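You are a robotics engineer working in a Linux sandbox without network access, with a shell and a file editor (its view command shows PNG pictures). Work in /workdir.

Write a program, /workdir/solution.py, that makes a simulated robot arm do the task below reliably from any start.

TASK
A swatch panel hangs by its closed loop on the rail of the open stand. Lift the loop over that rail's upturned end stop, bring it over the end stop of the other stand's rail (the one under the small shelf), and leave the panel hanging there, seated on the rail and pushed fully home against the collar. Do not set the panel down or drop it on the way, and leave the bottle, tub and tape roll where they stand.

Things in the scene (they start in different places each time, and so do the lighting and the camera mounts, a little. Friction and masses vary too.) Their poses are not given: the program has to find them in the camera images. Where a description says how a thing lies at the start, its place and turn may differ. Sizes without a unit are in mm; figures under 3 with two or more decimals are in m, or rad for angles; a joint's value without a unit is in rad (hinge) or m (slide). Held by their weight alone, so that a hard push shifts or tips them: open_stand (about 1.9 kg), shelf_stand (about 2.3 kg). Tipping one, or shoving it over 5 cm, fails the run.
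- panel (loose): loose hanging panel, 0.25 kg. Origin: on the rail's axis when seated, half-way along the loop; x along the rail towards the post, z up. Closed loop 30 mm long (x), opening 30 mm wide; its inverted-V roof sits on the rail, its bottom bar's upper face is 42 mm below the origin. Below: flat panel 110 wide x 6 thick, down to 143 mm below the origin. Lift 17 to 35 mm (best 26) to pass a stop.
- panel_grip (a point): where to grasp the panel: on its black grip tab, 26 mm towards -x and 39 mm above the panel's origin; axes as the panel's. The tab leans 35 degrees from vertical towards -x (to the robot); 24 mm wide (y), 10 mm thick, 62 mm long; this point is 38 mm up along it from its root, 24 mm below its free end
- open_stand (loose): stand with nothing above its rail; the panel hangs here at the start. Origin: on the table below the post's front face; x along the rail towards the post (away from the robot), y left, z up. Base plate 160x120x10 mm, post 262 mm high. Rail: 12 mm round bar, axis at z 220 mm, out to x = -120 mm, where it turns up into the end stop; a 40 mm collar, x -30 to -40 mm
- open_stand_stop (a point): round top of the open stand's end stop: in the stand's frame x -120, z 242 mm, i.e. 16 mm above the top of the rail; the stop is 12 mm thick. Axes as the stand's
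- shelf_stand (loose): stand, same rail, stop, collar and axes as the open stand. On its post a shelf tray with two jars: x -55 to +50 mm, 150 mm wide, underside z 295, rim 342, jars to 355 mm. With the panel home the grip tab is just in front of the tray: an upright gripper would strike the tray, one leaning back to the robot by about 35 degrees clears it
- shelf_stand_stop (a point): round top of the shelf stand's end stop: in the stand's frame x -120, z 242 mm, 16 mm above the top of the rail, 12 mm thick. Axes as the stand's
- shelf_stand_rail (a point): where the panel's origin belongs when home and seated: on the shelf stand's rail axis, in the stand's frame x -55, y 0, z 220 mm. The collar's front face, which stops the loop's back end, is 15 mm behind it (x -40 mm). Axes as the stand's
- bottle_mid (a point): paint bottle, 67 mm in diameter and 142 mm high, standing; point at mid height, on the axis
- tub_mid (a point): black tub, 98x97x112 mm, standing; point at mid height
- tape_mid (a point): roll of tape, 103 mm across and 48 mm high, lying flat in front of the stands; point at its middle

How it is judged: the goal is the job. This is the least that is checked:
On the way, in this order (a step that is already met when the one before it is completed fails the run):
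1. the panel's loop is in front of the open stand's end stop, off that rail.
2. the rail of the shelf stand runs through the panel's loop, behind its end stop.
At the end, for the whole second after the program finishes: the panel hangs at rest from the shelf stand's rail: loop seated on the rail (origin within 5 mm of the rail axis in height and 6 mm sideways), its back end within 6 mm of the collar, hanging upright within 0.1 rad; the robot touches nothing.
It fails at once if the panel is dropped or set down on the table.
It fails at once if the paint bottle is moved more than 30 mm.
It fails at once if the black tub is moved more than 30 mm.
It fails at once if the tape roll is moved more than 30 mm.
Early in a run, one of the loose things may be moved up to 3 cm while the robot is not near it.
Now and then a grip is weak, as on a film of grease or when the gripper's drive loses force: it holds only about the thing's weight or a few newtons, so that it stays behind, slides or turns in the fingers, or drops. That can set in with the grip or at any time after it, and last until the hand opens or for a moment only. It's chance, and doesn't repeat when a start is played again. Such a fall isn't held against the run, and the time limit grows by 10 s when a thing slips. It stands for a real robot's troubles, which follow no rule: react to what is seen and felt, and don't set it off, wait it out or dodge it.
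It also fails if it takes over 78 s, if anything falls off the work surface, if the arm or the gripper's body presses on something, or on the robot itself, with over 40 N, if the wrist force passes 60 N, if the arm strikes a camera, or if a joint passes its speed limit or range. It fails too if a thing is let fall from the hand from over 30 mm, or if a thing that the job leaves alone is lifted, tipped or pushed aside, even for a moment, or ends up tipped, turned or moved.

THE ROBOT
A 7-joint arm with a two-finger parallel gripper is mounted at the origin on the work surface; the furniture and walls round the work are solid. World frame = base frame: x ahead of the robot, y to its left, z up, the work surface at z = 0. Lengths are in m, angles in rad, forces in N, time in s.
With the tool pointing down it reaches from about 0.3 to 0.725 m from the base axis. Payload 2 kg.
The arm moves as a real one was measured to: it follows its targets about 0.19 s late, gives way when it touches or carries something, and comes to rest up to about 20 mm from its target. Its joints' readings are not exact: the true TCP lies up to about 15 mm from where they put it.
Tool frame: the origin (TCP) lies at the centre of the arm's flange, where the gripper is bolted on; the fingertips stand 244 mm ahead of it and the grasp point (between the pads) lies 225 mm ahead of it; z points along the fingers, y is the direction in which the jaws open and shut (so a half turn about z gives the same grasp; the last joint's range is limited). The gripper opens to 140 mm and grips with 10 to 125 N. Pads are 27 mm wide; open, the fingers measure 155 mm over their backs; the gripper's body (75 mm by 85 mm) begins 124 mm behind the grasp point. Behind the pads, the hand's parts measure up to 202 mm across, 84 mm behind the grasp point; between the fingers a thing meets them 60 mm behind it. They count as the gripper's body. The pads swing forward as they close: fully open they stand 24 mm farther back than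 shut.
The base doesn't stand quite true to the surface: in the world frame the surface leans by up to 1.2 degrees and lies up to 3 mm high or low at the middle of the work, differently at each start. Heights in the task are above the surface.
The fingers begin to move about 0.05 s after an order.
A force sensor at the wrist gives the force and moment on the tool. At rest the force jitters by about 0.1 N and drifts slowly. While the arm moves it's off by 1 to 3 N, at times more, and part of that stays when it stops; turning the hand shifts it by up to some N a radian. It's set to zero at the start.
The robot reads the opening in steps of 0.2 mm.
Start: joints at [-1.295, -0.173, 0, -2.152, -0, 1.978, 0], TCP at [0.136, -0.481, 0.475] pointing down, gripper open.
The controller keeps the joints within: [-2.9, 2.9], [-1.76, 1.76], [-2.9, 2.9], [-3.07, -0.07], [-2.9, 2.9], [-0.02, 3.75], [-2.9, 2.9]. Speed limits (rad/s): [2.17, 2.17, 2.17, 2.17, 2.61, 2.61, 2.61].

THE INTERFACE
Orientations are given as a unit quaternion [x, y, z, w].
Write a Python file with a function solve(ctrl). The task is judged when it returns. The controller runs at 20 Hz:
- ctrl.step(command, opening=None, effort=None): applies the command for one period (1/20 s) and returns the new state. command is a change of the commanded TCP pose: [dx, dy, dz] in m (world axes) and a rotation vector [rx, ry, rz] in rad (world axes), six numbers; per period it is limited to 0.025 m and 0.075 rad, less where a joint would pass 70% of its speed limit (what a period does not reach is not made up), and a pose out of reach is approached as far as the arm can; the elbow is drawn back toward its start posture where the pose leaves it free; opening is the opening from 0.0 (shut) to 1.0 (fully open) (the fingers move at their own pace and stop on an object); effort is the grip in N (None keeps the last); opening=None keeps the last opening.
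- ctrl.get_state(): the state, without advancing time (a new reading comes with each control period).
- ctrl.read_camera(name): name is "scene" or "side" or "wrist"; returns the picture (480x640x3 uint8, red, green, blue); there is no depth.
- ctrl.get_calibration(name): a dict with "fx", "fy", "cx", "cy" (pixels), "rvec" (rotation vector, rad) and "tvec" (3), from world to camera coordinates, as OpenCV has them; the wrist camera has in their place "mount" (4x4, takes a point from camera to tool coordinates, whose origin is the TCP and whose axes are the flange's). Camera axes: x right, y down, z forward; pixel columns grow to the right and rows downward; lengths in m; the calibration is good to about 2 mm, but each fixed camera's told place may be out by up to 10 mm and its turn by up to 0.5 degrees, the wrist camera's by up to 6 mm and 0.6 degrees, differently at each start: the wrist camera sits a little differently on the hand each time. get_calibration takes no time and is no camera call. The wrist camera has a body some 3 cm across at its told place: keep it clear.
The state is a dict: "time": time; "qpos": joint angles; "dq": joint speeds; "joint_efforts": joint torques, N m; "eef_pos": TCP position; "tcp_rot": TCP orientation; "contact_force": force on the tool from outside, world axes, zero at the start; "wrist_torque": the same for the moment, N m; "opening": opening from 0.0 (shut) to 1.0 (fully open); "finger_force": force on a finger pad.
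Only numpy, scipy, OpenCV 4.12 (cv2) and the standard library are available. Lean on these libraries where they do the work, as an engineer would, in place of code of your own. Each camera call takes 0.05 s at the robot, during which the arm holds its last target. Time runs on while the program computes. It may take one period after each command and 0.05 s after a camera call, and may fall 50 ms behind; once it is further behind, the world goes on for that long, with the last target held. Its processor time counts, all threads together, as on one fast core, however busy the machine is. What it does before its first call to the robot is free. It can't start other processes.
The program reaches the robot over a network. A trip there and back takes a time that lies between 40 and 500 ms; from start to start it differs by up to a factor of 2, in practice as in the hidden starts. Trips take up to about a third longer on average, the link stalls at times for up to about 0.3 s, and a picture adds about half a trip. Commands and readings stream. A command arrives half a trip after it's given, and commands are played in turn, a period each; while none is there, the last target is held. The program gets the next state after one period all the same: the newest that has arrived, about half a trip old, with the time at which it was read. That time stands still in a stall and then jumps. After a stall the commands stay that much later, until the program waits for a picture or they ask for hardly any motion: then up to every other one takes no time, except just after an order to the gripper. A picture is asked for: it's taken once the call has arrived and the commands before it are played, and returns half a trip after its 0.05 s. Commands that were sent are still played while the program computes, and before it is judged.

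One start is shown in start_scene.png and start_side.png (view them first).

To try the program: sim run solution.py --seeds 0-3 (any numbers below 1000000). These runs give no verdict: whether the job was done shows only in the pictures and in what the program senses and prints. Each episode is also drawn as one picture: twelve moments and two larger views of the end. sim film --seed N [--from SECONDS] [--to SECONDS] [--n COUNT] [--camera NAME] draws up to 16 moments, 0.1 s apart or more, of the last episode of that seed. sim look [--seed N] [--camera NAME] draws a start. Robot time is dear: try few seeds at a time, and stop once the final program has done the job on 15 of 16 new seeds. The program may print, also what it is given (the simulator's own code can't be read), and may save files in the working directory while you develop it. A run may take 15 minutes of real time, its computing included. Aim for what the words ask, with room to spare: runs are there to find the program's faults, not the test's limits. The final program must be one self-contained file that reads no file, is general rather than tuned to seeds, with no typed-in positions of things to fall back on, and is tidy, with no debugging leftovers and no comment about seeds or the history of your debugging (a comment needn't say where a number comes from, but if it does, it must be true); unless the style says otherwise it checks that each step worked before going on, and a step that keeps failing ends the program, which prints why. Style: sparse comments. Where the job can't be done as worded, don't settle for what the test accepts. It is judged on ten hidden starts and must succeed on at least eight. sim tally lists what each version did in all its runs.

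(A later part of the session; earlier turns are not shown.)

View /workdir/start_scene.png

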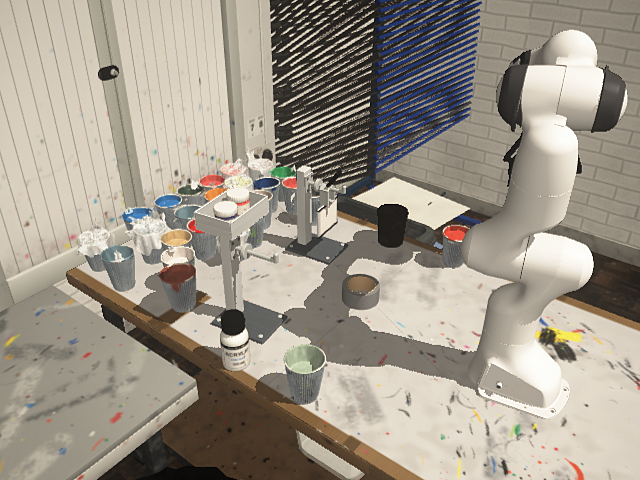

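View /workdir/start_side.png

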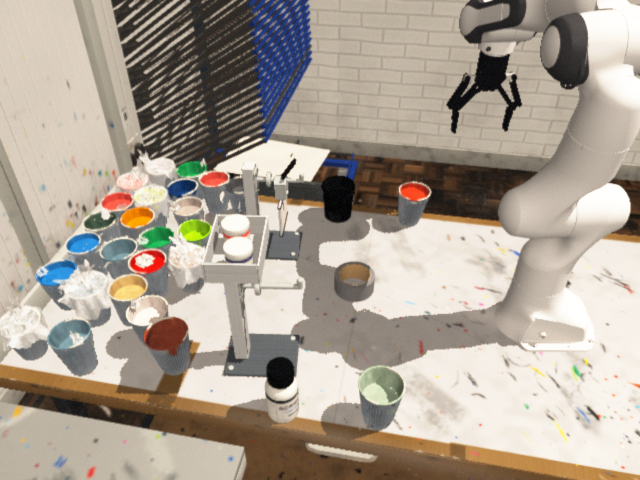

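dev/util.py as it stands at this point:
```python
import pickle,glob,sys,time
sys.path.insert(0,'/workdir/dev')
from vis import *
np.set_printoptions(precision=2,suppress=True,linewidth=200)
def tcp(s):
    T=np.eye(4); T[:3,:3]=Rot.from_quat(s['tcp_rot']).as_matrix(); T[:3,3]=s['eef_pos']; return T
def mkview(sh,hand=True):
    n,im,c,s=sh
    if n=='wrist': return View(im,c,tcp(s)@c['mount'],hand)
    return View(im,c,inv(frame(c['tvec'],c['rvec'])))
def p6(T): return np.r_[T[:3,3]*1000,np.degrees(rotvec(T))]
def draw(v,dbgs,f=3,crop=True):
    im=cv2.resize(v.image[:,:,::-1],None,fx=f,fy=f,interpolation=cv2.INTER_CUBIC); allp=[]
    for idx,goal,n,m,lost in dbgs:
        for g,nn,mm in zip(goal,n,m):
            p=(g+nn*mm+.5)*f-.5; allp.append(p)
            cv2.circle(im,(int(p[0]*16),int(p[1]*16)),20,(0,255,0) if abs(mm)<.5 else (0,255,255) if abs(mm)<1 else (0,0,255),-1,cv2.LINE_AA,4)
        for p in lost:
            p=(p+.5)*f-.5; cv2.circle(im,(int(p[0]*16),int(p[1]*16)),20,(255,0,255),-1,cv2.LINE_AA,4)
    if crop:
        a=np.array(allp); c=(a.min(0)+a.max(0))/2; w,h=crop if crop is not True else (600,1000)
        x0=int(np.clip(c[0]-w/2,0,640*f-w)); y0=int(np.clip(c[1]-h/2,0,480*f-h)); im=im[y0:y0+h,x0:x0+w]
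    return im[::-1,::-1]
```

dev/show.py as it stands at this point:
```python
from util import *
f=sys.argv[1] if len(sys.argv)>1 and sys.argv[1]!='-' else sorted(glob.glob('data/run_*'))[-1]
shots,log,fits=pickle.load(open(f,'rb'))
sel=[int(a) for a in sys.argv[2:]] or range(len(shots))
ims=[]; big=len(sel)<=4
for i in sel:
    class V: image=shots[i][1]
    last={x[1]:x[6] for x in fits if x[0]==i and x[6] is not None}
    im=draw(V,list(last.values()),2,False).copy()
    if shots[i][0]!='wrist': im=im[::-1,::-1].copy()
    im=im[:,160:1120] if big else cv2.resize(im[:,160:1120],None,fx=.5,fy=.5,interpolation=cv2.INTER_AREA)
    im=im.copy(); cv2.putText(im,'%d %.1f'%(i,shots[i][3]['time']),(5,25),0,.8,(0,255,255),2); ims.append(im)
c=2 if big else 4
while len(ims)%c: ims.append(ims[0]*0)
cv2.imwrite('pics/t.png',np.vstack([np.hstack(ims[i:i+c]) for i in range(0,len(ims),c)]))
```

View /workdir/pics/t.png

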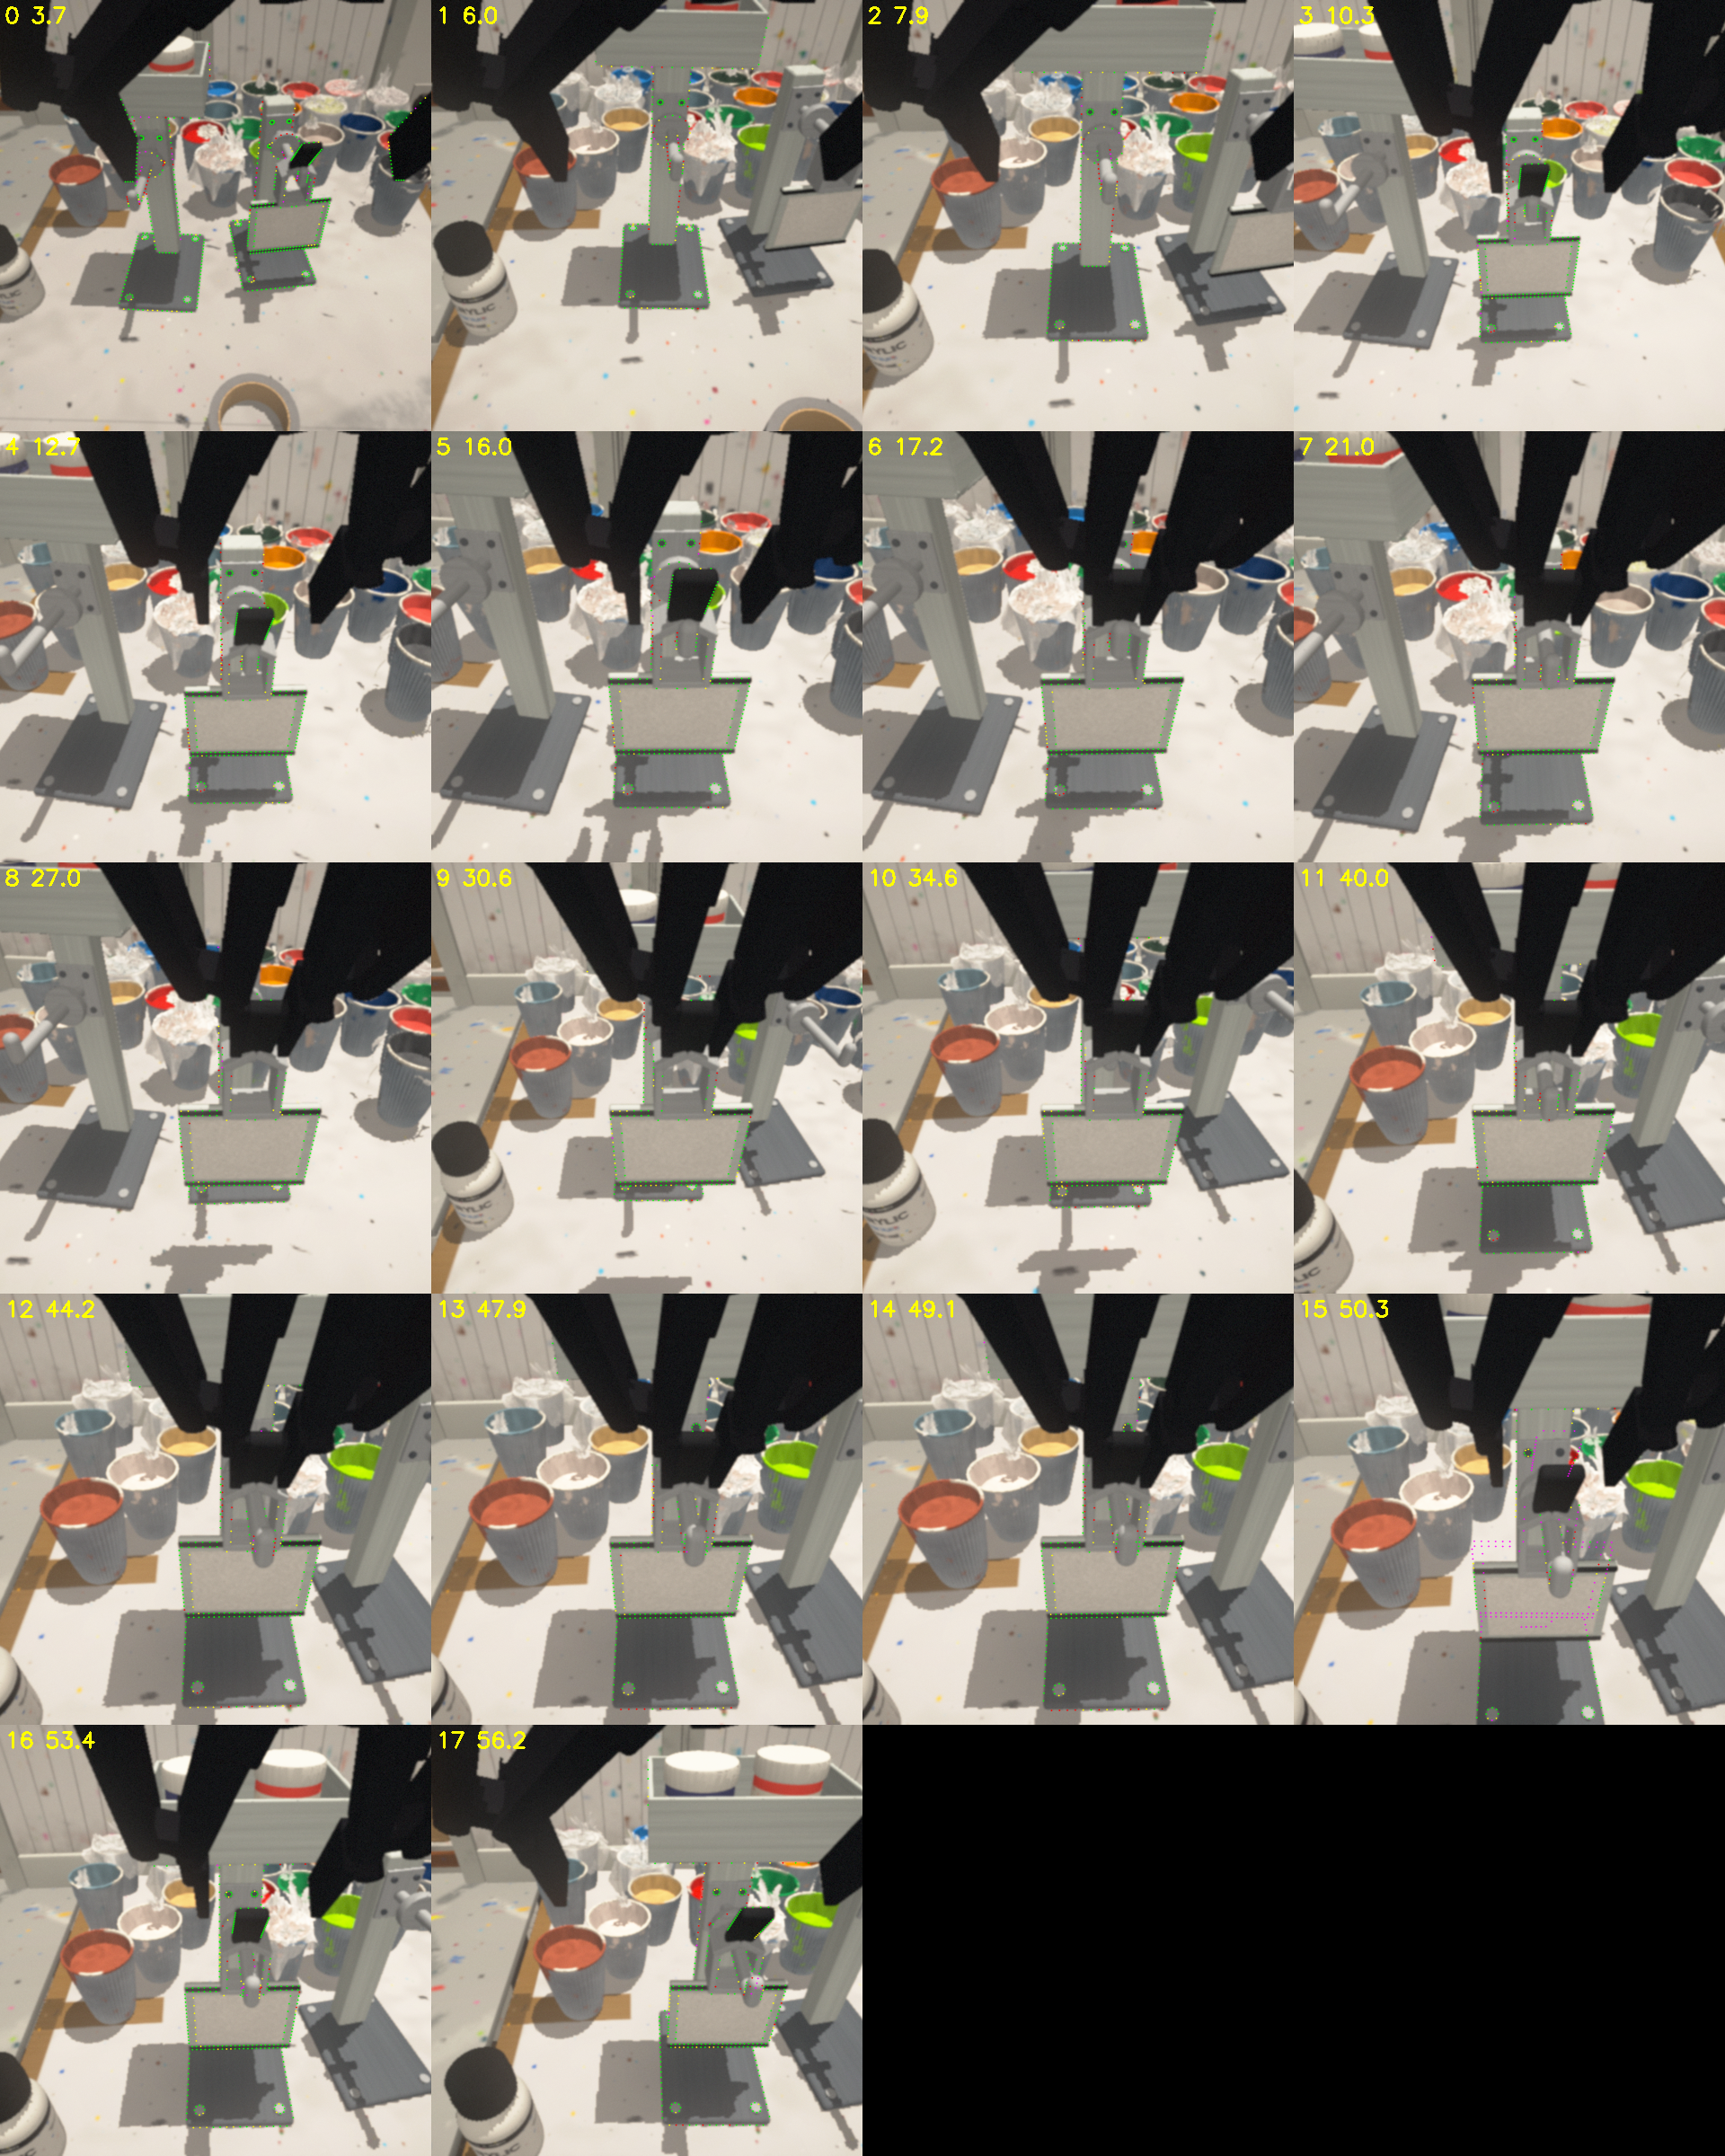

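```bash
cd /workdir; cat > dev/plot.py <<'E'
from util import *
f=sys.argv[1] if len(sys.argv)>1 and sys.argv[1]!='-' else sorted(glob.glob('data/run_*'))[-1]
shots,log,fits=pickle.load(open(f,'rb'))
t=np.array([l[2]['time'] for l in log]); t0,t1=(float(sys.argv[2]),float(sys.argv[3])) if len(sys.argv)>3 else (t[0],t[-1])
tip=shift(z=270)
G=np.array([(l[3]@tip)[:3,3] for l in log])*1e3; M=np.array([(tcp(l[2])@tip)[:3,3] for l in log])*1e3
E=np.degrees([rotvec(tcp(l[2])@inv(l[3])) for l in log]); TR=np.array([l[4] for l in log]); F=np.array([l[2]['contact_force'] for l in log])
FF=np.array([[l[2]['finger_force'],l[2]['opening']*140] for l in log])
P=[('meas-goal mm',M-G,(-15,15),5),('goal',G-G[np.searchsorted(t,(t0+t1)/2)],(-150,150),50),('trim mm',TR[:,:3]*1e3,(-25,25),5),('rot err',E,(-2,2),.5),('force',F,(-8,8),2),('finger',FF,(0,140),20)]
W,H=1900,260; out=[]
for name,D,(lo,hi),st in P:
    im=np.full((H,W,3),255,np.uint8); fx=lambda a:(a-t0)/(t1-t0)*W; fy=lambda a:(hi-a)/(hi-lo)*H
    for y in np.arange(lo,hi,st): cv2.line(im,(0,int(fy(y))),(W,int(fy(y))),(120,)*3 if y==0 else (220,)*3); cv2.putText(im,'%g'%y,(0,int(fy(y))),0,.4,(0,0,0))
    for x in range(int(t0),int(t1)+1): cv2.line(im,(int(fx(x)),0),(int(fx(x)),H),(220,)*3); cv2.putText(im,str(x),(int(fx(x)),H-3),0,.4,(0,0,0))
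    for k in range(D.shape[1]): cv2.polylines(im,[np.c_[fx(t),fy(D[:,k])].astype(np.int32)],False,[(0,0,255),(0,160,0),(255,0,0)][k],1,cv2.LINE_AA)
    cv2.putText(im,name,(40,15),0,.6,(0,0,0)); im[-1]=0; out.append(im)
cv2.imwrite('pics/t2.png',np.vstack(out))
E
python3 dev/plot.py - 10 54
```

View /workdir/pics/t2.png

View /workdir/pics/film_15_1.png

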